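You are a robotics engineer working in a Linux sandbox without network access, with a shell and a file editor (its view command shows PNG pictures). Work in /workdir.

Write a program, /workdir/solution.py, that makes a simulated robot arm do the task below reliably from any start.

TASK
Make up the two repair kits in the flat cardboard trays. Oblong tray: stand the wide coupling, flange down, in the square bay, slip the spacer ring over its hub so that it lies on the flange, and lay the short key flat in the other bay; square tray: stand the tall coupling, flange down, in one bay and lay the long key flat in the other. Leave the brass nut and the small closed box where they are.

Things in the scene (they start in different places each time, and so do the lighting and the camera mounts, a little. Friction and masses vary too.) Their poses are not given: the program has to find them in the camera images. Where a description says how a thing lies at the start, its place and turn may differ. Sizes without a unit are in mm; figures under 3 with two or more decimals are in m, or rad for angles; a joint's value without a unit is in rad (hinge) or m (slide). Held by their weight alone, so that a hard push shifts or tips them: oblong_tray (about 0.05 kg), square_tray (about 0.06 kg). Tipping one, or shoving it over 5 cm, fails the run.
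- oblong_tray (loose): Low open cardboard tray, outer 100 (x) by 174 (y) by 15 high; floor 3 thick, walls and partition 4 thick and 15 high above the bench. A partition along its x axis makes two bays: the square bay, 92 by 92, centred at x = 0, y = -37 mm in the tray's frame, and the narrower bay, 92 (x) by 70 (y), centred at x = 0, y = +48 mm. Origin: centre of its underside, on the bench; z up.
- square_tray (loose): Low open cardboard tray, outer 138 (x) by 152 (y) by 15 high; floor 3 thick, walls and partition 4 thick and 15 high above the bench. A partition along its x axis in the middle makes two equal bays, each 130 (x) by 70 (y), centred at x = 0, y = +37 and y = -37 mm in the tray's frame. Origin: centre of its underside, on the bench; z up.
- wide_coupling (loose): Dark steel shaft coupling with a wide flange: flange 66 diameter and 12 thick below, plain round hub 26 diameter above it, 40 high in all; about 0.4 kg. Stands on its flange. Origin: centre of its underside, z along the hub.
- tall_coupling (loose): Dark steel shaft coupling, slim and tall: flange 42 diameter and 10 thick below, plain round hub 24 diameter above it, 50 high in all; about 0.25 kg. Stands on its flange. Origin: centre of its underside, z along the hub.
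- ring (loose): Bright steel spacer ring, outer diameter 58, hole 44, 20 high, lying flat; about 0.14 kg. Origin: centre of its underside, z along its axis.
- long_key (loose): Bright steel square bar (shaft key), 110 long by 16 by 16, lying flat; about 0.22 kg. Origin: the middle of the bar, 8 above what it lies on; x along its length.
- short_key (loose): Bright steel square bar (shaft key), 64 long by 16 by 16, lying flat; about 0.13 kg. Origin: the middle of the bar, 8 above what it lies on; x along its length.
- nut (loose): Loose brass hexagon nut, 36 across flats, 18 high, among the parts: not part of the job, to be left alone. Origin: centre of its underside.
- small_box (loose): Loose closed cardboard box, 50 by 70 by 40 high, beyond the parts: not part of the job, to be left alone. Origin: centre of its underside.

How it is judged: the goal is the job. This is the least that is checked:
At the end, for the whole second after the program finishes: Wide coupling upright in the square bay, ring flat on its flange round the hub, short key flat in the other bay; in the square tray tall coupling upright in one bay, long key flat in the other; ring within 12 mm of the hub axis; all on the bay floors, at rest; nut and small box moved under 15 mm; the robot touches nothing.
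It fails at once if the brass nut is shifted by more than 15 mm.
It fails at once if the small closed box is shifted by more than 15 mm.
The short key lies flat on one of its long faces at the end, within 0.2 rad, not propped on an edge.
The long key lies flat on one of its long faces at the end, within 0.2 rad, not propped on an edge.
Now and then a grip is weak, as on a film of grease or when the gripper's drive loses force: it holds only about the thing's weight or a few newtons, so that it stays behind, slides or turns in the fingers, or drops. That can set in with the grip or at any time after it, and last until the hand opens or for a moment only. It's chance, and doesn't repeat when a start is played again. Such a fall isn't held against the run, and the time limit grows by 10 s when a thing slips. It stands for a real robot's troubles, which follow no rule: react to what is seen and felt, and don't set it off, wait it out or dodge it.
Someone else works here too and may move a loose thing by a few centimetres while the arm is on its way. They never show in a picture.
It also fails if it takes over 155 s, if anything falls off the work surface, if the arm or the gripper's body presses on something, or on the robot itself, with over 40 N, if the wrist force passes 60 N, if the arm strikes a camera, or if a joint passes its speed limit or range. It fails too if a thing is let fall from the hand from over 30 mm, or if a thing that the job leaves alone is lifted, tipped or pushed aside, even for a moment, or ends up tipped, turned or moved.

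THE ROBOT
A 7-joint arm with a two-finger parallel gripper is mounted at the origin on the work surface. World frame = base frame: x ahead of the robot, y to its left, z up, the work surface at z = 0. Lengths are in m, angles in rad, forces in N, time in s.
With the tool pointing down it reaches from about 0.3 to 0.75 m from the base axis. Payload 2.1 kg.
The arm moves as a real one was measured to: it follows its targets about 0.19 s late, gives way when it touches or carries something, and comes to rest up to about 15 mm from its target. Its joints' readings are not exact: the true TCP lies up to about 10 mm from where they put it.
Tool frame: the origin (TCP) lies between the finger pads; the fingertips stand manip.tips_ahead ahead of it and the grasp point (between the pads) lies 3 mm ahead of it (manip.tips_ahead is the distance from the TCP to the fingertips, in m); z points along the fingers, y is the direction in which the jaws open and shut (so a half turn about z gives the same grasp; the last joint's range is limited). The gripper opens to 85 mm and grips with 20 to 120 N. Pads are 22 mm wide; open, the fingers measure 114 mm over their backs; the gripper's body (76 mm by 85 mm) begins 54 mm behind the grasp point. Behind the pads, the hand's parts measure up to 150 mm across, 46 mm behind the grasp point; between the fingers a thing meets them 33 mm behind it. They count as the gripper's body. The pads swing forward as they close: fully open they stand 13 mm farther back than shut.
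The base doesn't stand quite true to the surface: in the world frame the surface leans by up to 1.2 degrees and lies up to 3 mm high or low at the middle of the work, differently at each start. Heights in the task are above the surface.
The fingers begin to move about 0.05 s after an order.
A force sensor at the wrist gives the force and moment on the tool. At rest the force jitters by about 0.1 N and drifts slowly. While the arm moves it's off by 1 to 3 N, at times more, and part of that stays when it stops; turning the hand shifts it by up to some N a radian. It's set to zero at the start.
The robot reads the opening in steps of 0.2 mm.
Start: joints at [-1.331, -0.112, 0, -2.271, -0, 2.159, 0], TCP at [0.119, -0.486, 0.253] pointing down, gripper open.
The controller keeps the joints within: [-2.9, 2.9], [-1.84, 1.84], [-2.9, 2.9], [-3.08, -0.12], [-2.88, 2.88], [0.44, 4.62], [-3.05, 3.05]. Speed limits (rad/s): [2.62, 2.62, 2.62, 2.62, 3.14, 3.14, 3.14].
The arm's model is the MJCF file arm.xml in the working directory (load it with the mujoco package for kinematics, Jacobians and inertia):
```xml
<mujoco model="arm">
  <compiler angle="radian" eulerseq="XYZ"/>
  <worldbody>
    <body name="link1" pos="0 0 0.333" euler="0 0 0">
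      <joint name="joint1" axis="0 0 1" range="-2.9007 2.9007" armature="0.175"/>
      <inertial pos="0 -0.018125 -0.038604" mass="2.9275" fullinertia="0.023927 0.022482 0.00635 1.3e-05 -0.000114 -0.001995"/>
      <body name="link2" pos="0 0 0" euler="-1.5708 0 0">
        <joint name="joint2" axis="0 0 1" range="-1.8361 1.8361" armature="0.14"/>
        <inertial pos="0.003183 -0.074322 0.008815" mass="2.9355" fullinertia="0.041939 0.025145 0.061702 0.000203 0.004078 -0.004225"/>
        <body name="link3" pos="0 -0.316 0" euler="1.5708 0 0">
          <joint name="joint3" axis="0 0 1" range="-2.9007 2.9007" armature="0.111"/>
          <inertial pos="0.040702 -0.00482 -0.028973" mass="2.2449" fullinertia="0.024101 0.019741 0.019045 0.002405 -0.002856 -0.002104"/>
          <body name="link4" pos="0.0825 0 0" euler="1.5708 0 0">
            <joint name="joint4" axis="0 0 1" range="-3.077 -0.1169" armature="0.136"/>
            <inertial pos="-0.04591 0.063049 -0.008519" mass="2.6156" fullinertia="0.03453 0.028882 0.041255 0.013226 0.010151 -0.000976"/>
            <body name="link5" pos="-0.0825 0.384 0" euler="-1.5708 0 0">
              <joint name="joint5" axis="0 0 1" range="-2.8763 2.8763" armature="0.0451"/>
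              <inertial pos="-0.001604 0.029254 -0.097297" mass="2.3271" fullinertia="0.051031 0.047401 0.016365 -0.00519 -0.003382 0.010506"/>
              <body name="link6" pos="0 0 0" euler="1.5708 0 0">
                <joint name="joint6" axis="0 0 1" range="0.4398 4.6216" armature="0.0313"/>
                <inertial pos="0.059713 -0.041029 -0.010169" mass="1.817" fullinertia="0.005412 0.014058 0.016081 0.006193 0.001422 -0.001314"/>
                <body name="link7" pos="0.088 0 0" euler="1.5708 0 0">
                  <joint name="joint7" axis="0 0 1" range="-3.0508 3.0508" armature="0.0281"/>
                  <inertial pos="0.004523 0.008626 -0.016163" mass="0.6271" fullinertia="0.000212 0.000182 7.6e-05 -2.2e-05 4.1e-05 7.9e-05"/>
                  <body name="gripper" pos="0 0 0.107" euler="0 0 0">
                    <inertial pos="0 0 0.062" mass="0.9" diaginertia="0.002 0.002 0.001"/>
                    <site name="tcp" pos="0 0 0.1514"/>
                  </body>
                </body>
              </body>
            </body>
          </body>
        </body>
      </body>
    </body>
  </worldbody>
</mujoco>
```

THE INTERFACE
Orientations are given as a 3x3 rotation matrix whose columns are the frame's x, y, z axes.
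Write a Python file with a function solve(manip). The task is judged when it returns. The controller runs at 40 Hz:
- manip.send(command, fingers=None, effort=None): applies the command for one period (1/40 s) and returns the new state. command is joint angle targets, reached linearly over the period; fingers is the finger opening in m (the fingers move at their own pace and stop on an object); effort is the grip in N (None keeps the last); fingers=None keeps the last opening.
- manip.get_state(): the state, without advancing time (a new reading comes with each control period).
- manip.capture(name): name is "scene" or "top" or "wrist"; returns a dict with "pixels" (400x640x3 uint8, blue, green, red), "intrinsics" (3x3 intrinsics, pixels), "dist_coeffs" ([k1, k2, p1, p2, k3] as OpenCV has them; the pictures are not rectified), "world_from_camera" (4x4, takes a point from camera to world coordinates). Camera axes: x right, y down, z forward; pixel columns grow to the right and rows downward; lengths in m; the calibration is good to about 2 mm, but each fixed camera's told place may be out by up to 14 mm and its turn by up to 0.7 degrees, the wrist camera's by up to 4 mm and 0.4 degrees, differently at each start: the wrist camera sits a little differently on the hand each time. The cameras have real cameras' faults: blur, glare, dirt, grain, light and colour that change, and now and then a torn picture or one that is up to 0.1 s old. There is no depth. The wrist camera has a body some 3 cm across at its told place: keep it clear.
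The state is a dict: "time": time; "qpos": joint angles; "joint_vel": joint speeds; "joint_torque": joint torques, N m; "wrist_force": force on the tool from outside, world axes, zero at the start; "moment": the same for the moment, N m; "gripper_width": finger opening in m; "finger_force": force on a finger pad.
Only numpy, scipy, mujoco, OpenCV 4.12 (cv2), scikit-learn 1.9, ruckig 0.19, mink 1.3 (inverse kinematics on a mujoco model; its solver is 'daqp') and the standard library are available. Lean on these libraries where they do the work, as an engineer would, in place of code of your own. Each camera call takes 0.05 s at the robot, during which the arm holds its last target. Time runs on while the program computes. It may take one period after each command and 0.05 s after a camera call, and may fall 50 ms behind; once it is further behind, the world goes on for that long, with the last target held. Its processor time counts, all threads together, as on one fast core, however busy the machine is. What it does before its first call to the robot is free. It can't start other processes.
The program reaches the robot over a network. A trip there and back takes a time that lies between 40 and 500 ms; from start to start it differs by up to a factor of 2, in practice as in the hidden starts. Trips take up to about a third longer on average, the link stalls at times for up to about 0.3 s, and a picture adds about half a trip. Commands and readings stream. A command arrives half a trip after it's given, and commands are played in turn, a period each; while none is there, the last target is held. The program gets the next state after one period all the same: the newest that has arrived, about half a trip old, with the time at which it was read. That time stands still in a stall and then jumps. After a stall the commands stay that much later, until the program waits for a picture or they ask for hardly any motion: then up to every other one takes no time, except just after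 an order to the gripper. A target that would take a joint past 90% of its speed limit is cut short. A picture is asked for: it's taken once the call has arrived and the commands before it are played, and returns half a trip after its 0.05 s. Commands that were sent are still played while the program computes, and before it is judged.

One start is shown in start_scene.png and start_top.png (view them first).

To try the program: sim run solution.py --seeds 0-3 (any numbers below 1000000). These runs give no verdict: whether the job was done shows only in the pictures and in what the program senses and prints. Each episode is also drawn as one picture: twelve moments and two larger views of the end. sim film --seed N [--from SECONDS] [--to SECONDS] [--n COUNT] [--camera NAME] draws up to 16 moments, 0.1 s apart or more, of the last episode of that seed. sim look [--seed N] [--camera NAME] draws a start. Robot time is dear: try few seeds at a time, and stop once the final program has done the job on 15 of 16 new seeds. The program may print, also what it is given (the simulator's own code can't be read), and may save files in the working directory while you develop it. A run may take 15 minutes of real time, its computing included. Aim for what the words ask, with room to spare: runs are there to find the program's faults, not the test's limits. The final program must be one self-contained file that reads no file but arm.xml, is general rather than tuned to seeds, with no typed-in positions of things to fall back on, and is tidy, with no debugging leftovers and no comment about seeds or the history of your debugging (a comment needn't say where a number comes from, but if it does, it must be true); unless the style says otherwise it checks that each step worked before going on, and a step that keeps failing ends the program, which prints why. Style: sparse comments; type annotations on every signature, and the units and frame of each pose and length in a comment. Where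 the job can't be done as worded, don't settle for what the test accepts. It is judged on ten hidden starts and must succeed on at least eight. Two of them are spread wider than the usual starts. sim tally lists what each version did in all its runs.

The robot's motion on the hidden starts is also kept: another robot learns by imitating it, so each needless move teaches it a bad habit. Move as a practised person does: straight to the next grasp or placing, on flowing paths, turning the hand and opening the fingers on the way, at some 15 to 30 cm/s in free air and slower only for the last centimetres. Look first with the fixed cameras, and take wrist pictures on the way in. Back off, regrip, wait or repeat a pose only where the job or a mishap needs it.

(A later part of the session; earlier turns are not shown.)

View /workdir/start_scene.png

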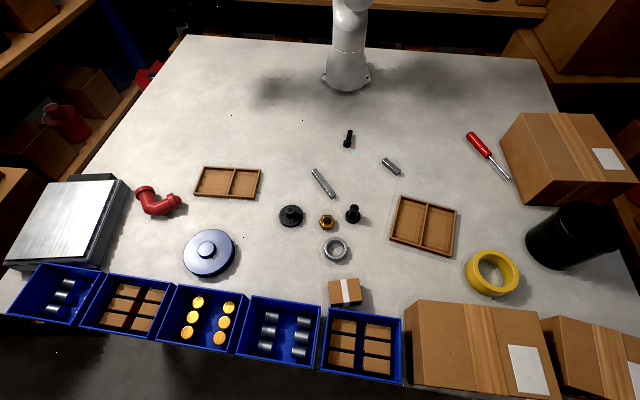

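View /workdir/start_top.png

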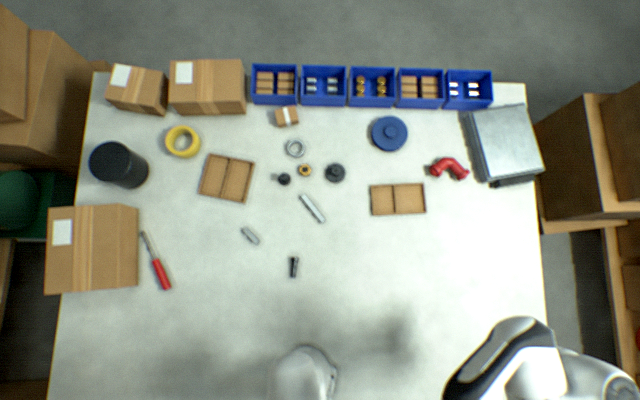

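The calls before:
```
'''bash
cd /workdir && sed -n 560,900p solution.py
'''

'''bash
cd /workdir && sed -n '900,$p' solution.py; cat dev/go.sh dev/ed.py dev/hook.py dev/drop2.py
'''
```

```text

    def doubt(self, shape: Shape, pose: Array, open_bench: Array) -> float:
        """Penalty for a match that isn't set off from bare bench, or is too dark for a key."""
        near = np.abs(self.spots - pose[:3]).max(axis=2) < 0.085
        gap, darkness = shape.gap(pose, self.spots[near]), (self.darkness * open_bench)[near]
        collar, surround = (gap > 0.006) & (gap < 0.016), (gap > 0.018) & (gap < 0.028)
        doubt = 0.8 * self.tinted[near][collar].mean() + np.clip(darkness[surround].mean() - 0.08, 0, 0.3)
        doubt += 0.3 * max((self.busy & open_bench)[near][surround].mean() - 0.35, 0)
        if shape in KEYS:
            doubt += np.clip(2 * (darkness[gap < 0].max() - 0.55), 0, 0.4)
        return float(doubt)

    def clutter(self, known: dict[Shape, Array]) -> Array:
        """Points (m, world) on the tops of all other things."""
        mask = self.tinted | (self.darkness > 0.55)
        for shape, pose in known.items():
            mask &= shape.gap(pose, self.spots) > 0.014
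        return self.spots[cv2.morphologyEx(mask.astype(np.uint8), cv2.MORPH_OPEN, np.ones((3, 3))) > 0] + [0, 0, CLUTTER_HEIGHT]


class Bench:
    """The bench's height as the joint readings have it: a Gaussian process of a gently warped plane."""

    def __init__(self) -> None:
        self.samples = np.empty((0, 4))  # x, y, z (m, world) and z's standard error (m)

    @staticmethod
    def kernel(a: Array, b: Array) -> Array:
        squares = ((a[:, None] - b[None]) ** 2).sum(axis=2)
        return 0.012 ** 2 + 0.015 ** 2 * (a - [0.5, 0]) @ (b - [0.5, 0]).T + 0.0015 ** 2 * np.exp(-squares / 0.08)

    def add(self, point: Array, error: float) -> None:
        self.samples = np.vstack([self.samples, np.r_[point[:3], error]])

    def height(self, point: Array) -> float:
        """z (m, world) of the bench under a point or pose."""
        xy, z, error = self.samples[:, :2], self.samples[:, 2], self.samples[:, 3]
        weights = np.linalg.solve(self.kernel(xy, xy) + np.diag(error ** 2), z)
        return float(self.kernel(point[None, :2], xy)[0] @ weights)


# ---------------------------------------------------------------- the arm

PERIOD = 0.025  # s
DOWN = np.diag([1.0, -1.0, -1.0, 1.0])  # the tool's frame in the frame of its upright pose
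# The servo as identified from its readings: springs and dampers at the flange and in the joints.
FLANGE_STIFFNESS, FLANGE_DAMPING = np.repeat([400.0, 15.0], 3), np.repeat([37.0, 2.0], 3)
JOINT_STIFFNESS = np.array([40.0, 30.0, 50.0, 25.0, 35.0, 25.0, 10.0])
JOINT_DAMPING = np.array([5.2, 7.2, 5.0, 5.45, 3.0, 2.0, 1.2])
JOINT_FRICTION = np.array([0.76, 1.07, 0.6, 0.74, 0.5, 0.785, 0.35])  # N m
JOINT_BIAS = np.array([-0.16, -0.11, 0.0, -0.64, 0.0, -0.165, 0.03])  # N m
MAX_OPENING = 0.085  # m
EFFORT = 40.0  # N of grip
COASTING = 0.17  # s, time constant with which the arm runs out when the commands pause


class Axes:
    """Jerk-limited motion of some coordinates (m or rad) to a goal that may change at any time."""

    def __init__(self, position: Array) -> None:
        n = len(position)
        self.generator, self.input, self.output = ruckig.Ruckig(n, PERIOD), ruckig.InputParameter(n), ruckig.OutputParameter(n)
        self.input.synchronization = ruckig.Synchronization.Phase
        self.input.current_position = position.tolist()
        self.aim(position, np.ones(n), np.ones(n))

    @property
    def position(self) -> Array:
        return np.array(self.input.current_position)

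    @property
    def velocity(self) -> Array:
        return np.array(self.input.current_velocity)

    def aim(self, goal: Array, speed: Array, acceleration: Array, through: float = 0.0) -> None:
        """Sets the goal, the limits, and the velocity with which to pass through the goal."""
        self.input.target_position = goal.tolist()
        self.input.target_velocity = [through] * len(goal)
        self.input.max_velocity = np.maximum(speed, np.abs(self.velocity)).tolist()
        self.input.max_acceleration = acceleration.tolist()
        self.input.max_jerk = (6 * acceleration).tolist()
        trajectory = ruckig.Trajectory(len(goal))
        self.generator.calculate(self.input, trajectory)
        self.remaining = trajectory.duration  # s

    def step(self) -> None:
        self.generator.update(self.input, self.output)
        self.output.pass_to_input(self.input)
        self.remaining = max(self.output.trajectory.duration - self.output.time, 0.0)

    def coast(self, seconds: float) -> None:
        kept = np.exp(-seconds / COASTING)
        self.input.current_position = (self.position + self.velocity * COASTING * (1 - kept)).tolist()
        self.input.current_velocity = (self.velocity * kept).tolist()
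        self.input.current_acceleration = [0.0] * len(self.position)


class Arm:
    """Moves the TCP, as a rule pointing down, with level travel and height as separate, overlapping motions."""

    def __init__(self, manip: Any) -> None:
        self.manip = manip
        self.model = mujoco.MjModel.from_xml_path("arm.xml")
        self.model.opt.gravity[:] = 0
        self.model.opt.disableflags |= mujoco.mjtDisableBit.mjDSBL_CONSTRAINT
        self.model.jnt_range[3, 1] = -0.6  # rad: short of the stretched elbow
        self.data = mujoco.MjData(self.model)
        self.configuration, self.limits = mink.Configuration(self.model), [mink.ConfigurationLimit(self.model)]
        self.tasks = [mink.FrameTask("tcp", "site", 1.0, 0.5, lm_damping=1.0), mink.PostureTask(self.model, [0, 0, 0.05, 0, 0, 0, 0])]
        self.tasks[1].set_target(np.zeros(7))
        self.state = manip.get_state()
        start = self.measured()
        self.level, self.vertical = Axes(np.r_[start[[0, 1, 3]], 0.0]), Axes(start[[2]])
        self.tilt = 0.0  # rad about the jaws' axis, taken up with the next steer
        self.joints, self.joint_speeds = np.array(self.state["qpos"]), np.zeros(7)
        self.joints = self.solve_joints(self.pose, 0.0, 5)
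        self.opening = MAX_OPENING  # m, as ordered
        self.load = self.borne = 0.0  # kg in the hand, and the share of it that is fed forward so far
        self.watch: Callable[[], None] | None = None

    def tips_ahead(self, width: float) -> float:
        """Distance (m) from the TCP to the fingertips at an opening (m)."""
        return self.manip.tips_ahead - 0.013 * (max(width, 0.0) / MAX_OPENING) ** 2.5

    @property
    def pose(self) -> Array:
        """The TCP's planned pose."""
        x, y, yaw, _ = self.level.position
        return np.array([x, y, self.vertical.position[0], yaw])

    def tool(self) -> Array:
        """World from tool (4x4, m) as last read."""
        self.data.qpos[:] = self.state["qpos"]
        mujoco.mj_kinematics(self.model, self.data)
        return np.vstack([np.c_[self.data.site_xmat[0].reshape(3, 3), self.data.site_xpos[0]], [0, 0, 0, 1]])

    def measured(self) -> Array:
        """The TCP's pose as last read."""
        tool = self.tool()
        return np.r_[tool[:3, 3], np.arctan2(tool[1, 0], tool[0, 0])]

    def solve_joints(self, pose: Array, tilt: float, rounds: int) -> Array:
        """Joints (rad) for a TCP pose and tilt (rad), starting from the planned ones."""
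        self.configuration.update(self.joints)
        self.tasks[0].set_target(mink.SE3.from_matrix(frame(pose) @ pitched(tilt) @ DOWN))
        for _ in range(rounds):
            step = mink.solve_ik(self.configuration, self.tasks, 1.0, "daqp", 1e-6, limits=self.limits)
            self.configuration.integrate_inplace(step, 1.0)
        return self.configuration.q.copy()

    def at_ease(self, pose: Array, tilt: float) -> bool:
        """Whether a TCP pose and tilt (rad) keep clear of the joints' limits and singularities."""
        q = self.solve_joints(pose, tilt, 20)
        return bool(-2.95 < q[3] < -0.95 and abs(q[4]) < 1.4 and q[5] < 2.9 and abs(q[6]) < 2.7)

    def lead(self, joints: Array, speeds: Array, accelerations: Array) -> Array:
        """How far (rad) the targets must lead the joints for the servo's springs to supply the torque."""
        self.data.qpos[:], self.data.qvel[:], self.data.qacc[:] = joints, speeds, accelerations
        mujoco.mj_inverse(self.model, self.data)
        jacobian = np.zeros((6, 7))
        mujoco.mj_jacBody(self.model, self.data, jacobian[:3], jacobian[3:], self.model.body("gripper").id)
        torque = self.data.qfrc_inverse + JOINT_DAMPING * speeds + jacobian.T @ (FLANGE_DAMPING * (jacobian @ speeds))
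        torque += JOINT_FRICTION * np.tanh(speeds / 0.008) + JOINT_BIAS + jacobian[2] * 9.81 * self.borne
        return np.linalg.solve(jacobian.T * FLANGE_STIFFNESS @ jacobian + np.diag(JOINT_STIFFNESS), torque)

    def tick(self) -> None:
        self.level.step()
        self.vertical.step()
        self.borne += np.clip(self.load - self.borne, -0.06, 0.06)
        speeds = (self.solve_joints(self.pose, self.level.position[3], 2) - self.joints) / PERIOD
        speeds /= max(1.0, np.abs(speeds).max() / 1.8)
        joints = self.joints + speeds * PERIOD
        lead = self.lead(joints, speeds, (speeds - self.joint_speeds) / PERIOD)
        self.joints, self.joint_speeds = joints, speeds
        self.state = self.manip.send(joints + lead, self.opening, EFFORT)
        if self.watch:
            self.watch()

    def until(self, done: Callable[[], bool], seconds: float = 10.0) -> bool:
        for _ in range(round(seconds / PERIOD)):
            if done():
                return True
            self.tick()
        return done()

    def steer(self, goal: Array, speed: float = 0.29) -> None:
        """Heads for the x, y and yaw of a pose at up to speed (m/s)."""
        way = goal[:2] - self.pose[:2]
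        shares = np.maximum(np.abs(way) / (np.linalg.norm(way) + 1e-9), 0.3)
        self.level.aim(np.r_[goal[[0, 1, 3]], self.tilt], np.r_[speed * shares, 1.2, 0.7], np.r_[0.8 * shares, 3.0, 1.5])

    def climb(self, z: float, speed: float = 0.2, through: float = 0.0) -> None:
        """Heads for the height z (m, world) at up to speed (m/s), to pass it at through (m/s, upward)."""
        self.vertical.aim(np.array([z]), np.array([speed]), np.array([0.8]), through)

    def brake(self) -> None:
        vx, vy, turning, _ = self.level.velocity
        self.steer(self.pose + 0.28 * np.array([vx, vy, 0, turning]))

    def still(self) -> bool:
        """Whether the plan has ended and the readings show the arm at rest."""
        return self.level.remaining + self.vertical.remaining == 0 and np.abs(self.state["joint_vel"]).max() < 0.03

    def capture(self, camera: str) -> View:
        before = self.state["time"]
        shot = self.manip.capture(camera)
        self.state = self.manip.get_state()
        pause = self.state["time"] - before
        self.level.coast(pause)
        self.vertical.coast(pause)
        self.joints = self.solve_joints(self.pose, self.level.position[3], 3)
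        self.joint_speeds *= np.exp(-pause / COASTING)
        return View(shot)


# ---------------------------------------------------------------- the job

LOOK_GAP = 0.045  # m from the hand or its load down to the top of what it photographs
PASS_GAP = 0.022  # m kept above things in travel
PRESS = 0.007  # m by which a set-down aims below the floor; the arm gives way
SEATED = 0.007  # m above the floor up to which a touch-down counts as on it
BLOCKED = 0.022  # m above the floor from which the part isn't let go
# Bias and scatter (m) of heights judged from apparent size; rounded rims make the parts look small.
DEPTH_ERRORS = {OBLONG: (-0.0015, 0.0015), SQUARE: (-0.0015, 0.0015), WIDE: (-0.004, 0.003), RING: (-0.002, 0.004),
                TALL: (-0.006, 0.004)}
FINGER_BACK = 0.0145  # m from a pad's face to the finger's back


class Kitting:
    def __init__(self, manip: Any) -> None:
        self.arm = Arm(manip)
        self.bench = Bench()
        self.poses: dict[Shape, Array] = {}  # z is counted from the bench
        self.unseen: set[Shape] = set()  # known from the fixed cameras only
        self.drifts: list[Array] = []  # m, world xy: wrist camera's finding less the fixed cameras'
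        self.clutter = np.empty((0, 3))  # m, world xy and height above the bench
        self.bays: dict[Shape, tuple[Shape, Prism]] = {}
        self.placed: list[Shape] = []
        self.astray: set[Shape] = set()  # parts whose place is only a guess
        self.toppled: Toppled | None = None  # how the tall coupling lies, if on its side
        self.home = self.arm.pose  # out of the fixed cameras' way
        self.held: Shape | None = None
        self.in_hand = np.zeros(3)  # m, the held part's origin in the frame of the TCP's pose
        self.camera_from_told = np.eye(4)  # m
        self.camera_from_tool = np.eye(4)  # m

    # ------------------------------------------------------------ looking

    def survey(self) -> None:
        for _ in range(3):
            survey = Survey([self.arm.capture("scene"), self.arm.capture("top")])
            self.poses = survey.trays()
            self.poses |= survey.parts(SMALL, self.poses)
            missing = [s.name for s in (*TRAYS, *GRIPS) if s not in self.poses]
            if not missing:
                break
        else:
            raise Failure(f"the fixed cameras don't show: {', '.join(missing)}")
        self.clutter, self.unseen = survey.clutter(self.poses), set(self.poses)
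        square = self.poses[SQUARE]
        near, far = sorted(SQUARE.prisms[1:], key=lambda b: apart(apply(frame(square), np.array([0, b.y, 0])), self.poses[LONG]))
        self.bays = {WIDE: (OBLONG, OBLONG.prisms[1]), RING: (OBLONG, OBLONG.prisms[1]), SHORT: (OBLONG, OBLONG.prisms[2]),
                     TALL: (SQUARE, far), LONG: (SQUARE, near)}

    def calibrate(self) -> None:
        """Finds the wrist camera's true place on the hand from the outlines of the open pads."""
        view, tool = self.arm.capture("wrist"), self.arm.tool()
        width = self.arm.state["gripper_width"]
        sides = np.array([[[-0.0105, 0, 0], [0.0105, 0, 0]], [[0.0105, 0, 0], [0.0105, 0, -0.025]],
                          [[-0.0105, 0, 0], [-0.0105, 0.006, 0]]]) + [0, width / 2, self.arm.tips_ahead(width)]
        sides = np.vstack([sides, sides * [1, -1, 1]])
        points = np.vstack([np.linspace(a, b, 14)[2:-2] for a, b in sides])
        tangents = np.repeat(sides[:, 1] - sides[:, 0], 10, axis=0)
        tangents /= np.linalg.norm(tangents, axis=1, keepdims=True)
        shift, _, found = view.fit((points, tangents), lambda v: tool @ frame(np.r_[v, 0]), np.zeros(3),
                                   np.full(3, 0.004), (8, 8, 6, 4, 3, 2, 1.5))
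        if found < 0.3 or np.linalg.norm(shift) > 0.009:
            shift = np.zeros(3)
        true = tool @ frame(np.r_[-shift, 0]) @ np.linalg.inv(tool) @ view.pose
        self.camera_from_told = np.linalg.inv(view.pose) @ true
        self.camera_from_tool = np.linalg.inv(true) @ tool

    def look(self) -> tuple[View, Plan]:
        """A wrist picture with the fingers and their load masked out."""
        view = self.arm.capture("wrist")
        view.pose = view.pose @ self.camera_from_told
        tool = view.pose @ self.camera_from_tool
        width = self.arm.state["gripper_width"]
        pad, tip = width / 2, self.arm.tips_ahead(width)
        finger = [(0.011, pad, tip), (0.011, pad + 0.008, tip), (0.011, pad + 0.017, tip - 0.016), (0.013, pad - 0.002, tip - 0.05),
                  (0.014, pad + 0.020, tip - 0.05)]
        linkage = [(0.016, pad + 0.008, tip - 0.034), (0.016, pad + 0.036, tip - 0.040), (0.016, 0.075, -0.07), (0.02, 0.0, -0.06)]
        for corners in (finger, linkage):
            for side in (1, -1):
                view.hide(apply(tool, np.vstack([np.array(corners) * [x, side, 1] for x in (1, -1)])))
        if self.held:
            view.hide(apply(tool @ DOWN, np.vstack([self.held.foot, self.held.crest]) + self.in_hand))
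        centre = apply(tool, np.array([-0.02, 0, 0]))
        self.arm.tick()  # here and in locate: keeps the arm moving while the picture is worked on
        return view, Plan(view, centre[:2] - 0.19, centre[:2] + 0.19, self.bench.height(centre) + 0.01, 0.0015)

    def rest_height(self, shape: Shape, pose: Array) -> float:
        """About how high (m above the bench) a part's underside lies at pose, given what is under it."""
        if shape is RING and apart(pose, self.poses[WIDE]) < 0.012:
            return self.poses[WIDE][2] + WIDE.prisms[0].top
        things = [apply(frame(p), s.crest) for s, p in self.poses.items() if s not in (shape, self.held)]
        under = np.vstack(things)[shape.gap(pose, np.vstack(things)) < -0.002, 2]
        in_tray = any(tray.gap(self.poses[tray], pose[:3]) < 0 for tray in TRAYS)
        return max(0.6 * under.max(initial=0.0), FLOOR * in_tray)

    def locate(self, view: View, plan: Plan, shape: Shape, radius: float) -> bool:
        """Updates a thing's pose if the wrist picture shows it within radius (m) of where it was."""
        old = self.poses[shape]
        shifts = disc(radius, 0.003)
        cost = 0.1 * np.hypot(*shifts.T) / max(radius, 0.06)
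        if shape not in TRAYS:
            spots = old[:3] + np.c_[shifts, np.zeros(len(shifts))]
            taken = cKDTree(self.clutter[:, :2]).query(spots[:, :2], distance_upper_bound=0.008)[0] < 0.008
            for other in self.poses.keys() & set(SMALL) - {shape, self.held} - self.astray:
                if {shape, other} != {RING, WIDE} or WIDE not in self.placed:
                    taken |= other.gap(self.poses[other], spots) < 0.004
            cost += 0.3 * taken
        level, start = shape not in self.astray, old + [0, 0, self.bench.height(old), 0]
        matches = {}
        for form in (TALL, *TOPPLED) if shape is TALL and not level else (shape,):
            span = 0.7 if form in TRAYS else form.period
            turns = np.linspace(-span / 2, span / 2, 11 if form in TRAYS else 1 + round(span / 0.13))
            self.arm.tick()
            pose = search([plan], form, start, shifts, turns, cost)[1]
            self.arm.tick()
            matches[form] = search([plan], form, pose, disc(0.003, 0.001), np.linspace(-0.06, 0.06, 5))
        form = max(matches, key=lambda f: matches[f][0])
        score, pose = matches[form]
        settled = view.settle(form, pose, level) if score > (0.3 if form in KEYS or not level else 0.4) else None
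        if settled is None:
            return False
        pose, error = settled
        rest = old[2] if level else self.rest_height(shape, pose)
        if form is TOPPLED[1]:
            rest = min(rest, FLOOR)
        if level and shape in DEPTH_ERRORS:
```

```text
        if level and shape in DEPTH_ERRORS:
            bias, scatter = DEPTH_ERRORS[shape]
            self.bench.add(pose[:3] - [0, 0, bias + rest], float(np.hypot(error, scatter)))
        ray = pose[:3] + [0, 0, 0.012] - view.eye
        pose[:2] += ray[:2] / ray[2] * (self.bench.height(pose) + rest - pose[2])
        pose[2] = rest
        self.poses[shape] = pose
        if shape is TALL:
            self.toppled = form if form in TOPPLED else None
        self.follow(shape, old, pose)
        return True

    def follow(self, shape: Shape, old: Array, new: Array) -> None:
        """Carries a thing's correction over to its contents, or to what the wrist camera hasn't seen."""
        for part in self.placed:
            if self.bays[part][0] is shape:
                at = self.poses[part]
                self.poses[part] = np.r_[apply(frame(new) @ np.linalg.inv(frame(old)), at[:3]), at[3] + new[3] - old[3]]
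        if shape in self.unseen:
            self.unseen.remove(shape)
            before = np.median(self.drifts, axis=0) if self.drifts else np.zeros(2)
            self.drifts.append(before + (new - old)[:2])
            change = np.median(self.drifts, axis=0) - before
            self.clutter[:, :2] += change
            for other in self.unseen:
                self.poses[other][:2] += change

    # ------------------------------------------------------------ planning

    def obstacles(self, but: Shape | None = None) -> Array:
        """Points on the things' upper rims (m, world xy and height above the bench)."""
        return np.vstack([self.clutter] + [apply(frame(p), s.crest) for s, p in self.poses.items() if s not in (but, self.held)])

    def clearance(self, points: Array, grasp: Array, opening: float) -> float:
        """Level room (m) between obstacle points and the fingers whose tips are at the pose grasp."""
        x, y, up = apply(np.linalg.inv(frame(grasp)), points).T
        dx = np.abs(x) - np.interp(up, [0.03, 0.04], [0.012, 0.02])
        dy = np.abs(y) - opening / 2 - np.interp(up, [0, 0.012, 0.03, 0.04], [0.009, FINGER_BACK, FINGER_BACK, 0.033])
        room = np.hypot(np.maximum(dx, 0), np.maximum(dy, 0)) + np.minimum(np.maximum(dx, dy), 0)
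        return float(room[up > -0.004].min(initial=0.05))

    def plan_grasp(self, part: Shape) -> tuple[Array, float, float]:
        """The fingertips' pose (z from the bench), the opening (m) and the room left (m)."""
        grip, pose, now = GRIPS[part], self.poses[part], self.arm.pose[3]
        points = self.obstacles(part)
        points = points[np.hypot(*(points[:, :2] - pose[:2]).T) < 0.11]
        bearing = np.arctan2(pose[1], pose[0])
        if part.period:
            yaws = now + wrap(pose[3] - now, np.pi) + np.array([-np.pi, 0, np.pi])
            slides = np.array([0, -0.3, 0.3, -0.6, 0.6]) * part.reach
        else:
            yaws, slides = now + np.arange(-18, 19) * np.pi / 18, np.zeros(1)
        lifts = [0.0, part.height - grip.tips - 0.007] if part is RING else [0.0]
        options = []
        for yaw in yaws[np.abs(yaws - bearing) < 2.3]:
            turning = 0.5 * abs(yaw - now) + 0.5 * abs(self.plan_release(part, yaw)[3] - yaw) + 0.6 * (yaw - bearing) ** 2
            for slide, lift in itertools.product(slides, lifts):
                grasp = pose + [slide * np.cos(yaw), slide * np.sin(yaw), grip.tips + lift, yaw - pose[3]]
                room = self.clearance(points, grasp, grip.opening)
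                narrower = np.clip(2 * (0.008 - room), 0, 0.014)
                room += narrower / 2
                cost = turning + 60 * abs(slide) + 200 * lift + 40 * narrower
                cost += 100 * max(0.014 - room, 0) + 600 * max(0.004 - room, 0)
                options.append((cost, grasp, grip.opening - narrower, room))
        return min(options, key=lambda o: o[0])[1:]

    def plan_release(self, part: Shape, yaw: float) -> Array:
        """Where the part's underside belongs (z from the bench), for a hand that comes at yaw (rad)."""
        tray, bay = self.bays[part]
        spot = apply(frame(self.poses[tray]), np.array([0, bay.y, FLOOR]))
        if part is RING and WIDE in self.placed:
            spot = self.poses[WIDE][:3] + [0, 0, WIDE.prisms[0].top]
        bearing = np.arctan2(spot[1], spot[0])
        if not part.period:
            return np.r_[spot, np.clip(yaw, bearing - 1.0, bearing + 1.0)]
        yaws = bearing + wrap(self.poses[tray][3] - bearing, np.pi) + np.array([-np.pi, 0, np.pi])
        return np.r_[spot, min(yaws[np.abs(yaws - bearing) < 1.9], key=lambda y: abs(y - yaw))]

    def seated(self, part: Shape) -> bool:
        """Whether the part, as last seen, lies where it belongs."""
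        tray, bay = self.bays[part]
        if part is RING:
            return WIDE in self.placed and apart(self.poses[RING], self.poses[WIDE]) < 0.0105
        foot = apply(np.linalg.inv(frame(self.poses[tray])) @ frame(self.poses[part]), part.foot)
        return bool(bay.distance(foot).max() < (-0.001 if part.finish == "dark" else 0.0005))

    def next_part(self) -> Shape:
        """The first part in the kits' order that the fingers can get at, else the one with most room."""
        ready = [p for p in GRIPS if p not in self.placed and (p is not RING or WIDE in self.placed)]
        rooms = {}
        for part in ready:
            rooms[part] = self.plan_grasp(part)[2]
            if rooms[part] > 0.005:
                return part
        return max(rooms, key=rooms.get)

    # ------------------------------------------------------------ moving

    def hang(self) -> float:
        """How far (m) the hand or its load reaches below the TCP."""
        if self.held:
            return -self.in_hand[2]
        return self.arm.tips_ahead(min(self.arm.opening, self.arm.state["gripper_width"]))

    def skyline(self, start: Array, end: Array, radius: float) -> float:
        """Height (m above the bench) of the tallest thing within radius (m) of the way between two poses."""
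        points, way = self.obstacles(), (end - start)[:2]
        offsets = points[:, :2] - start[:2]
        share = np.clip(offsets @ way / (way @ way + 1e-9), 0, 1)
        return float(points[np.hypot(*(offsets - np.outer(share, way)).T) < radius, 2].max(initial=0.0))

    def approach(self, goal: Array, opening: float) -> None:
        """Rises, crosses and sinks until the hand's lowest point passes goal (a pose, z from the bench)."""
        arm, start = self.arm, self.arm.pose
        here, there = self.bench.height(start), self.bench.height(goal)
        reach = 0.045 + (self.held.reach if self.held else 0.03)
        cruise = max(self.skyline(start, goal, reach) + PASS_GAP + max(here, there), there + goal[2] + 0.012)
        free = here + self.skyline(start, start, reach) + 0.002
        hang = self.hang() if self.held else arm.tips_ahead(opening)
        arm.climb(max(cruise + hang, start[2]), 0.22)
        arm.until(lambda: arm.pose[2] + 0.15 * arm.vertical.velocity[0] >= free + self.hang())
        arm.tilt = 0.0
        arm.steer(goal)
        arm.until(lambda: arm.pose[2] >= free + 0.003 + hang)
        arm.opening = opening
        level = there + goal[2] + hang
        arm.until(lambda: arm.pose[2] > level and arm.level.remaining <= 0.12 + (arm.pose[2] - level) / 0.07)
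        arm.climb(level - 0.025, 0.07)
        arm.until(lambda: arm.level.remaining < PERIOD and arm.pose[2] <= level + 0.004 and arm.vertical.velocity[0] <= 0)

    def descend(self, goal: Array, gate: float, slow: float) -> bool:
        """Takes the TCP down to the pose goal, passing gate (m, world z) only once in line; False if it bumps.

        The last slow metres are covered gently.
        """
        arm = self.arm
        rest, forces = arm.state["wrist_force"][2], [0.0, 0.0]

        def bumped() -> bool:
            forces.append(arm.state["wrist_force"][2] - rest)
            return min(forces[-3:]) > 8.0

        arm.steer(goal, 0.15)
        if arm.level.remaining > 0.15 + (arm.pose[2] - gate) / 0.11:
            arm.climb(min(gate, arm.pose[2] - 0.005), 0.07)
            arm.until(lambda: arm.level.remaining < 0.2)
        if arm.pose[2] > goal[2] + slow + 0.012:
            arm.climb(goal[2] + slow, 0.12, -0.04)
            arm.until(lambda: bumped() or arm.vertical.remaining < 1.5 * PERIOD)
        arm.climb(goal[2], 0.04)
        arm.until(lambda: bumped() or arm.vertical.remaining == 0)
        if not bumped():
            return True
        arm.climb(arm.measured()[2] - 0.003)
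        arm.until(arm.still, 1.5)
        return False

    def grip(self, part: Shape) -> None:
        """Shuts the fingers, checks that they stop at the part's width, and from then on watches that."""
        arm, start = self.arm, self.arm.state["gripper_width"]
        widths: dict[float, float] = {}  # m, by the reading's time

        def stopped() -> bool:
            widths[arm.state["time"]] = arm.state["gripper_width"]
            last = list(widths.values())[-3:]
            return len(last) == 3 and last[-1] < start - 0.002 and np.ptp(last) < 0.0005

        arm.opening = 0.0
        arm.until(stopped, 2.0)
        width = arm.state["gripper_width"]
        if not -0.005 < width - GRIPS[part].width < 0.003:
            self.let_go()
            self.astray.add(part)
            raise Mishap(f"the fingers closed to {width * 1000:.0f} mm on the {part.name}")
        self.held, arm.load, arm.watch = part, GRIPS[part].mass, self.check_load

    def let_go(self) -> None:
        arm, width = self.arm, self.arm.state["gripper_width"]
        arm.watch, arm.load, self.held = None, 0.0, None
        arm.opening = min(width + 0.016, MAX_OPENING)
        if not arm.until(lambda: arm.state["gripper_width"] > min(width + 0.005, MAX_OPENING - 0.002), 3.0):
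            raise Failure("the fingers don't open")

    def check_load(self) -> None:
        arm, part = self.arm, self.held
        if arm.state["gripper_width"] > GRIPS[part].width - 0.007:
            return
        at = arm.measured()
        if apart(at, self.poses[part]) > 0.02:
            self.poses[part] = np.r_[at[:2] + 0.1 * arm.level.velocity[:2], 0.0, at[3]]
            self.astray.add(part)
        arm.watch, arm.load, self.held = None, 0.0, None
        arm.brake()
        raise Mishap(f"the {part.name} slipped out")

    # ------------------------------------------------------------ steps

    def find(self, part: Shape) -> None:
        """Looks for a stray part: from high above where it was, failing that with the fixed cameras."""
        arm, guess = self.arm, self.poses[part]
        bearing = np.arctan2(guess[1], guess[0])
        self.approach(np.r_[guess[:2], 0.13, np.clip(arm.pose[3], bearing - 1.9, bearing + 1.9)], MAX_OPENING)
        for _ in range(2):
            view, plan = self.look()
            for tray in TRAYS:
                if apart(self.poses[tray], guess) < 0.12:
                    self.locate(view, plan, tray, 0.03)
            if self.locate(view, plan, part, 0.12):
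                return
        arm.climb(self.home[2])
        arm.steer(self.home)
        arm.until(arm.still)
        survey = Survey([arm.capture("scene"), arm.capture("top")])
        found = survey.parts([s for s in SMALL if s not in self.placed], survey.trays() | {part: guess})
        if part not in found:
            raise Failure(f"the {part.name} is nowhere to be seen")
        self.poses[part] = found[part]

    def pick(self, part: Shape) -> None:
        arm, grip = self.arm, GRIPS[part]
        grasp, opening, _ = self.plan_grasp(part)
        self.approach(np.r_[grasp[:2], self.poses[part][2] + max(part.height, 0.03) + LOOK_GAP, grasp[3]], opening)
        view, plan = self.look()
        if not self.locate(view, plan, part, 0.06):
            self.astray.add(part)
            raise Mishap(f"the wrist camera doesn't show the {part.name}")
        if part is TALL and self.toppled:
            raise Mishap(f"the {part.name} lies on its side")
        for other in self.poses.keys() & set(SMALL) - {part}:
            near = other.gap(self.poses[other], self.poses[part][:3]) < 0.075
            if near and view.shows(apply(frame(self.poses[other]), other.crest)) > 0.8:
                self.locate(view, plan, other, 0.04)
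        grasp, arm.opening, _ = self.plan_grasp(part)
        bench = self.bench.height(grasp)
        goal = grasp + [0, 0, bench + arm.tips_ahead(grip.width), 0]
        gate = bench + self.skyline(arm.pose, grasp, 0.05) + 0.008 + arm.tips_ahead(arm.opening)
        if not self.descend(goal, gate, 0.004) and arm.measured()[2] - goal[2] > part.height - grip.tips - 0.007:
            raise Mishap(f"the fingers bumped on the way to the {part.name}")
        self.grip(part)
        offset = apply(np.linalg.inv(frame(arm.measured())), self.poses[part][:3] + [0, 0, bench])
        self.in_hand = offset * [1, 0, 1]
        self.astray.discard(part)

    def tilted_pose(self, hub: Array, tilt: float) -> Array:
        """The TCP's pose, tilted by tilt (rad), that has the fingertips just past the pose hub (z from the bench)."""
        back = (self.arm.tips_ahead(GRIPS[TALL].width) - 0.006) * pitched(tilt)[:3, 2]
        return np.r_[apply(frame(hub), back) + [0, 0, self.bench.height(hub)], hub[3]]

    def plan_stand_up(self, spot: Array) -> list[tuple[Array, float]]:
        """TCP poses and tilts (rad) to grip the toppled coupling and to leave it leaning over spot (m, z from the bench)."""
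        arm, pose, form = self.arm, self.poses[TALL], self.toppled
        bearing, rim = np.arctan2(pose[1], pose[0]), TALL.reach
        for (slant, lean), turn, side in itertools.product(((0.63, 0.40), (0.4, 0.48), (0.1, 0.55)), (0, 0.8, -0.8, 1.6, -1.6), (-1, 1)):
            yaw = bearing + wrap(pose[3] + np.pi * (side < 0) - bearing)
            last = side * (slant + lean - np.pi / 2 - form.droop)
            if last < -0.8:  # the wrist camera would come too low
                continue
            c, s = np.cos(lean), np.sin(lean)
            hub = np.array([side * (rim * (1 - c) + form.hold * s), 0, form.hold * c + rim * s - 0.003])
            hub = apply(frame(np.r_[spot, yaw + turn]), hub)
            steps = [(self.tilted_pose(np.r_[pose[:2], pose[2] + form.hold_height, yaw], side * slant), side * slant),
                     (self.tilted_pose(np.r_[hub, yaw + turn], last), last)]
            if all(arm.at_ease(at + [0, 0, up, 0], tilt) for at, tilt in steps for up in (0.0, 0.07)):
                return steps
        raise Failure(f"the toppled {TALL.name} lies where the arm can't stand it up")

    def swing_to(self, goal: Array, tilt: float) -> None:
        """Turns the hand to tilt (rad) above the TCP pose goal, then lowers it there."""
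        self.arm.tilt = tilt
        self.arm.steer(goal)
        self.arm.until(lambda: self.arm.level.remaining < 0.3)
        self.descend(goal, self.arm.pose[2], 0.012)
        self.arm.until(self.arm.still, 1.0)

    def stand_up(self) -> None:
        """Grips the toppled coupling's hub at a slant, swings it nearly upright and lets it settle on its flange."""
        arm, pose = self.arm, self.poses[TALL]
        self.approach(np.r_[pose[:2], pose[2] + TALL.height + LOOK_GAP, arm.pose[3]], 0.048)
        if not self.locate(*self.look(), TALL, 0.04) or not self.toppled:
            return
        shifts = disc(0.12, 0.01)
        room = cKDTree(self.obstacles(TALL)[:, :2]).query(pose[:2] + shifts)[0]
        spot = np.r_[pose[:2] + shifts[(np.minimum(room, 0.04) - 0.1 * np.hypot(*shifts.T)).argmax()], 0.0, 0.0]
        spot[2] = self.rest_height(TALL, spot)
        grasp, release = self.plan_stand_up(spot[:3])
        self.swing_to(*grasp)
        self.grip(TALL)
        arm.climb(self.bench.height(spot) + 0.105)
        arm.until(lambda: arm.vertical.remaining < 0.2)
        self.swing_to(*release)
        self.let_go()
        self.poses[TALL], self.toppled = spot, None

    def hand_pose(self, spot: Array) -> Array:
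        """The TCP's pose with the held part at spot (a pose, z from the bench)."""
        along, _, up = self.in_hand
        return spot + [-along * np.cos(spot[3]), -along * np.sin(spot[3]), self.bench.height(spot) - up, 0]

    def set_down(self, part: Shape, extra: float) -> float:
        """Lowers the part after a look from extra (m) higher than usual.

        Gives the z (m, world) that the TCP has with the part on its floor; -inf if the tray isn't seen.
        """
        arm, tray = self.arm, self.bays[part][0]
        spot = self.plan_release(part, arm.pose[3])
        rim = FLOOR + WIDE.height if part is RING else WALL
        self.approach(np.r_[self.hand_pose(spot)[:2], rim + LOOK_GAP + extra, spot[3]], 0.0)
        view, plan = self.look()
        if not self.locate(view, plan, tray, 0.06 + extra):
            return -np.inf
        if part is RING:
            self.locate(view, plan, WIDE, 0.03)
        spot = self.plan_release(part, arm.pose[3])
        goal = self.hand_pose(spot)
        self.descend(goal - [0, 0, PRESS, 0], self.bench.height(spot) + rim + 0.008 + self.hang(), PRESS + 0.005)
        arm.until(lambda: arm.measured()[2] < goal[2] + SEATED, 1.2)
        return goal[2]

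    def put_back(self, part: Shape) -> None:
        source = np.r_[self.poses[part][:3], self.arm.pose[3]]
        self.approach(np.r_[self.hand_pose(source)[:2], source[2] + LOOK_GAP, source[3]], 0.0)
        self.descend(self.hand_pose(source), self.arm.pose[2], 0.01)
        self.let_go()

    def place(self, part: Shape) -> None:
        arm, source, tray = self.arm, self.poses[part], self.bays[part][0]
        for extra in (0.0, 0.04):
            floor = self.set_down(part, extra)
            if arm.measured()[2] < floor + BLOCKED:
                break
        else:
            self.put_back(part)
            raise Mishap(f"the {part.name} didn't get down into the {tray.name}")
        self.let_go()
        self.poses[part], short = self.plan_release(part, arm.pose[3]), arm.measured()[2] - floor
        if short > SEATED:
            self.astray.add(part)
            raise Mishap(f"the {part.name} touched down {short * 1000:.0f} mm high")
        if short > 0.004 - PRESS and source[2] == 0:
            self.bench.add(np.r_[source[:2], self.bench.height(source) - short], 0.003)

    def kit(self, part: Shape) -> None:
        """Gets one part into its place."""
        for _ in range(6):
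            try:
                if part in self.astray:
                    self.find(part)
                if part is TALL and self.toppled:
                    self.stand_up()
                    continue
                if not self.seated(part):
                    self.pick(part)
                    self.place(part)
                self.astray.discard(part)
                self.placed.append(part)
                return
            except Mishap as mishap:
                print(f"Mishap: {mishap}.")
        raise Failure(f"six tries at the {part.name} went wrong")

    def run(self) -> None:
        self.calibrate()
        self.survey()
        while len(self.placed) < len(GRIPS):
            self.kit(self.next_part())
        self.arm.climb(max(self.arm.pose[2], 0.12))
        self.arm.until(self.arm.still, 2.0)


def solve(manip: Any) -> None:
    try:
        Kitting(manip).run()
        print("Both kits are made up.")
    except Failure as failure:
        print(f"Stopped: {failure}.")
cd /workdir; cat solution.py dev/hook.py $2 > dev/dbg.py; sim run dev/dbg.py --seeds $1 | python dev/ren.py r
s=open('solution.py').read()
def rep(a,b):
    global s
    assert s.count(a)>=1,a
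    s=s.replace(a,b)
def span(a,b,new):
    global s
    i=s.index(a);j=s.index(b,i) if b else len(s);s=s[:i]+new+s[j:]
def done():open('solution.py','w').write(s)


# ---- instrumentation
import pickle, uuid, time as _t, copy
class Rec:
    def __init__(s,m): s.m=m;s.tips_ahead=m.tips_ahead;s.log=[];s.pics=[];s.arm=None
    def get_state(s): return s.m.get_state()
    def send(s,q,w=None,e=None):
        w=TAMPER(s,w)
        st=s.m.send(q,w,e);s.log.append((K.arm.pose,np.array(q),st,K.arm.joints,w,K.arm.borne));return st
    def capture(s,n):
        c=s.m.capture(n);c=dict(c);c['name']=n;c['state']=s.m.get_state();c['i']=len(s.log);s.pics.append(c);return c
def TAMPER(s,w): return w
EV=[]
def now(): return K.arm.state['time']
_loc=Kitting.locate
def locate(self,view,plan,shape,radius,*a,**k):
    old=self.poses[shape].copy();t=_t.process_time();pre=dict(poses={s.name:p.copy() for s,p in self.poses.items()},bench=self.bench.samples.copy(),held=self.held and self.held.name,in_hand=self.in_hand.copy(),placed=[s.name for s in self.placed],told=self.camera_from_told,tool=self.camera_from_tool,radius=radius)
    FIT.clear();SR.clear();r=_loc(self,view,plan,shape,radius,*a,**k);t=_t.process_time()-t
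    if not FIT:
        print(f'{now():5.1f} {shape.name[:6]:6} low score {SR[-1][0]:.2f}');p_=SR[-1][1];EV.append(dict(kind='loc',shape=shape.name,pic=len(R.pics)-1,uv=view.project(apply(frame(p_),shape.crest)),clear=np.packbits(view.clear),ok=r,score=SR[-1][0],found=0,pre=pre,pose=p_))
    if FIT:
        (pose,err,found),edges,body=FIT[-1];score=max(x[0] for x in SR[1::2])
        EV.append(dict(kind='loc',shape=shape.name,pic=len(R.pics)-1,uv=view.project(apply(body,edges[0])),clear=np.packbits(view.clear),ok=r,score=score,found=found,pre=pre,pose=pose))
        print(f'{now():5.1f} {shape.name[:6]:6} {int(bool(r))} s{score:.2f} f{found:.2f} d{(self.poses[shape]-old)[:2]*1e3} z{(pose[2]-old[2])*1e3:.1f}±{err[2]*1e3:.1f} gp{self.bench.height(pose)*1e3:.1f} {t*1e3:.0f}ms'+(' TOPPLED' if shape is TALL and self.toppled else ''))
    return r
Kitting.locate=locate
FIT=[];SR=[]
_fit=View.fit
def fit(self,edges,place,*a,**k):
    r=_fit(self,edges,place,*a,**k);FIT.append(((r[0].copy(),r[1],r[2]),edges,place(r[0])));return r
View.fit=fit
_s=search
_tf=View.top_face
def tf(self,key,pose,*a):
    r=_tf(self,key,pose,*a);FIT.append(((r[0].copy(),np.zeros(4),r[1]),key.edges(apply(np.linalg.inv(frame(r[0])),self.eye),50),frame(r[0])));return r
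View.top_face=tf
def search(*a,**k):
    r=_s(*a,**k);SR.append(r);return r
_de=Kitting.descend
def de(self,goal,*a):
    self._goal=goal;return _de(self,goal,*a)
Kitting.descend=de
def err(self):
    e=self.arm.measured()-self._goal;e[3]=wrap(e[3]);return e*1e3
_cl=Kitting.grip
def cl(self,p):
    _cl(self,p);print(f'{now():5.1f} close w{self.arm.state["gripper_width"]*1e3:.1f} e{err(self)} F{self.arm.state["finger_force"]:.0f}')
Kitting.grip=cl
_lg=Kitting.let_go
def lg(self):
    print(f'{now():5.1f} open e{err(self)}');_lg(self)
Kitting.let_go=lg
_init=Kitting.__init__
def init(self,m):
    global K;K=self;_init(self,m)
Kitting.__init__=init
_solve=solve
def solve(manip):
    global R
    np.set_printoptions(precision=1,suppress=True,floatmode='fixed')
    R=Rec(manip)
    try:
        _solve(R)
        for n in('wrist','scene','top'):R.capture(n)
    finally:
        u=uuid.uuid4().hex[:6];print('ID',u)
        pickle.dump((R.log,R.pics,EV),open('data/tmp_%s.pkl'%u,'wb'))

_rng=np.random.default_rng();_st={'done':set(),'t':0,'f':{}}
def TAMPER(s,w):
    if _st['t']>0:
        _st['t']-=1;return _st['w']
    p=K.held
    if p and p not in _st['done']:
        f=_st['f'].setdefault(p,_rng.uniform(0.2,0.97))
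        a=K.poses[p];b=K.plan_release(p,K.arm.pose[3])
        if apart(a,K.arm.pose)>f*apart(a,b):
            _st['done'].add(p);_st['t']=3;_st['w']=GRIPS[p].width+0.005
            print(f'{now():5.1f} DROP {p.name} left {apart(K.arm.pose,b)*1e3:.0f} mm');return _st['w']
    return w
def run(self):
    self.calibrate();self.survey();self.kit(TALL);self.arm.climb(0.12);self.arm.until(self.arm.still,2)
Kitting.run=run
```

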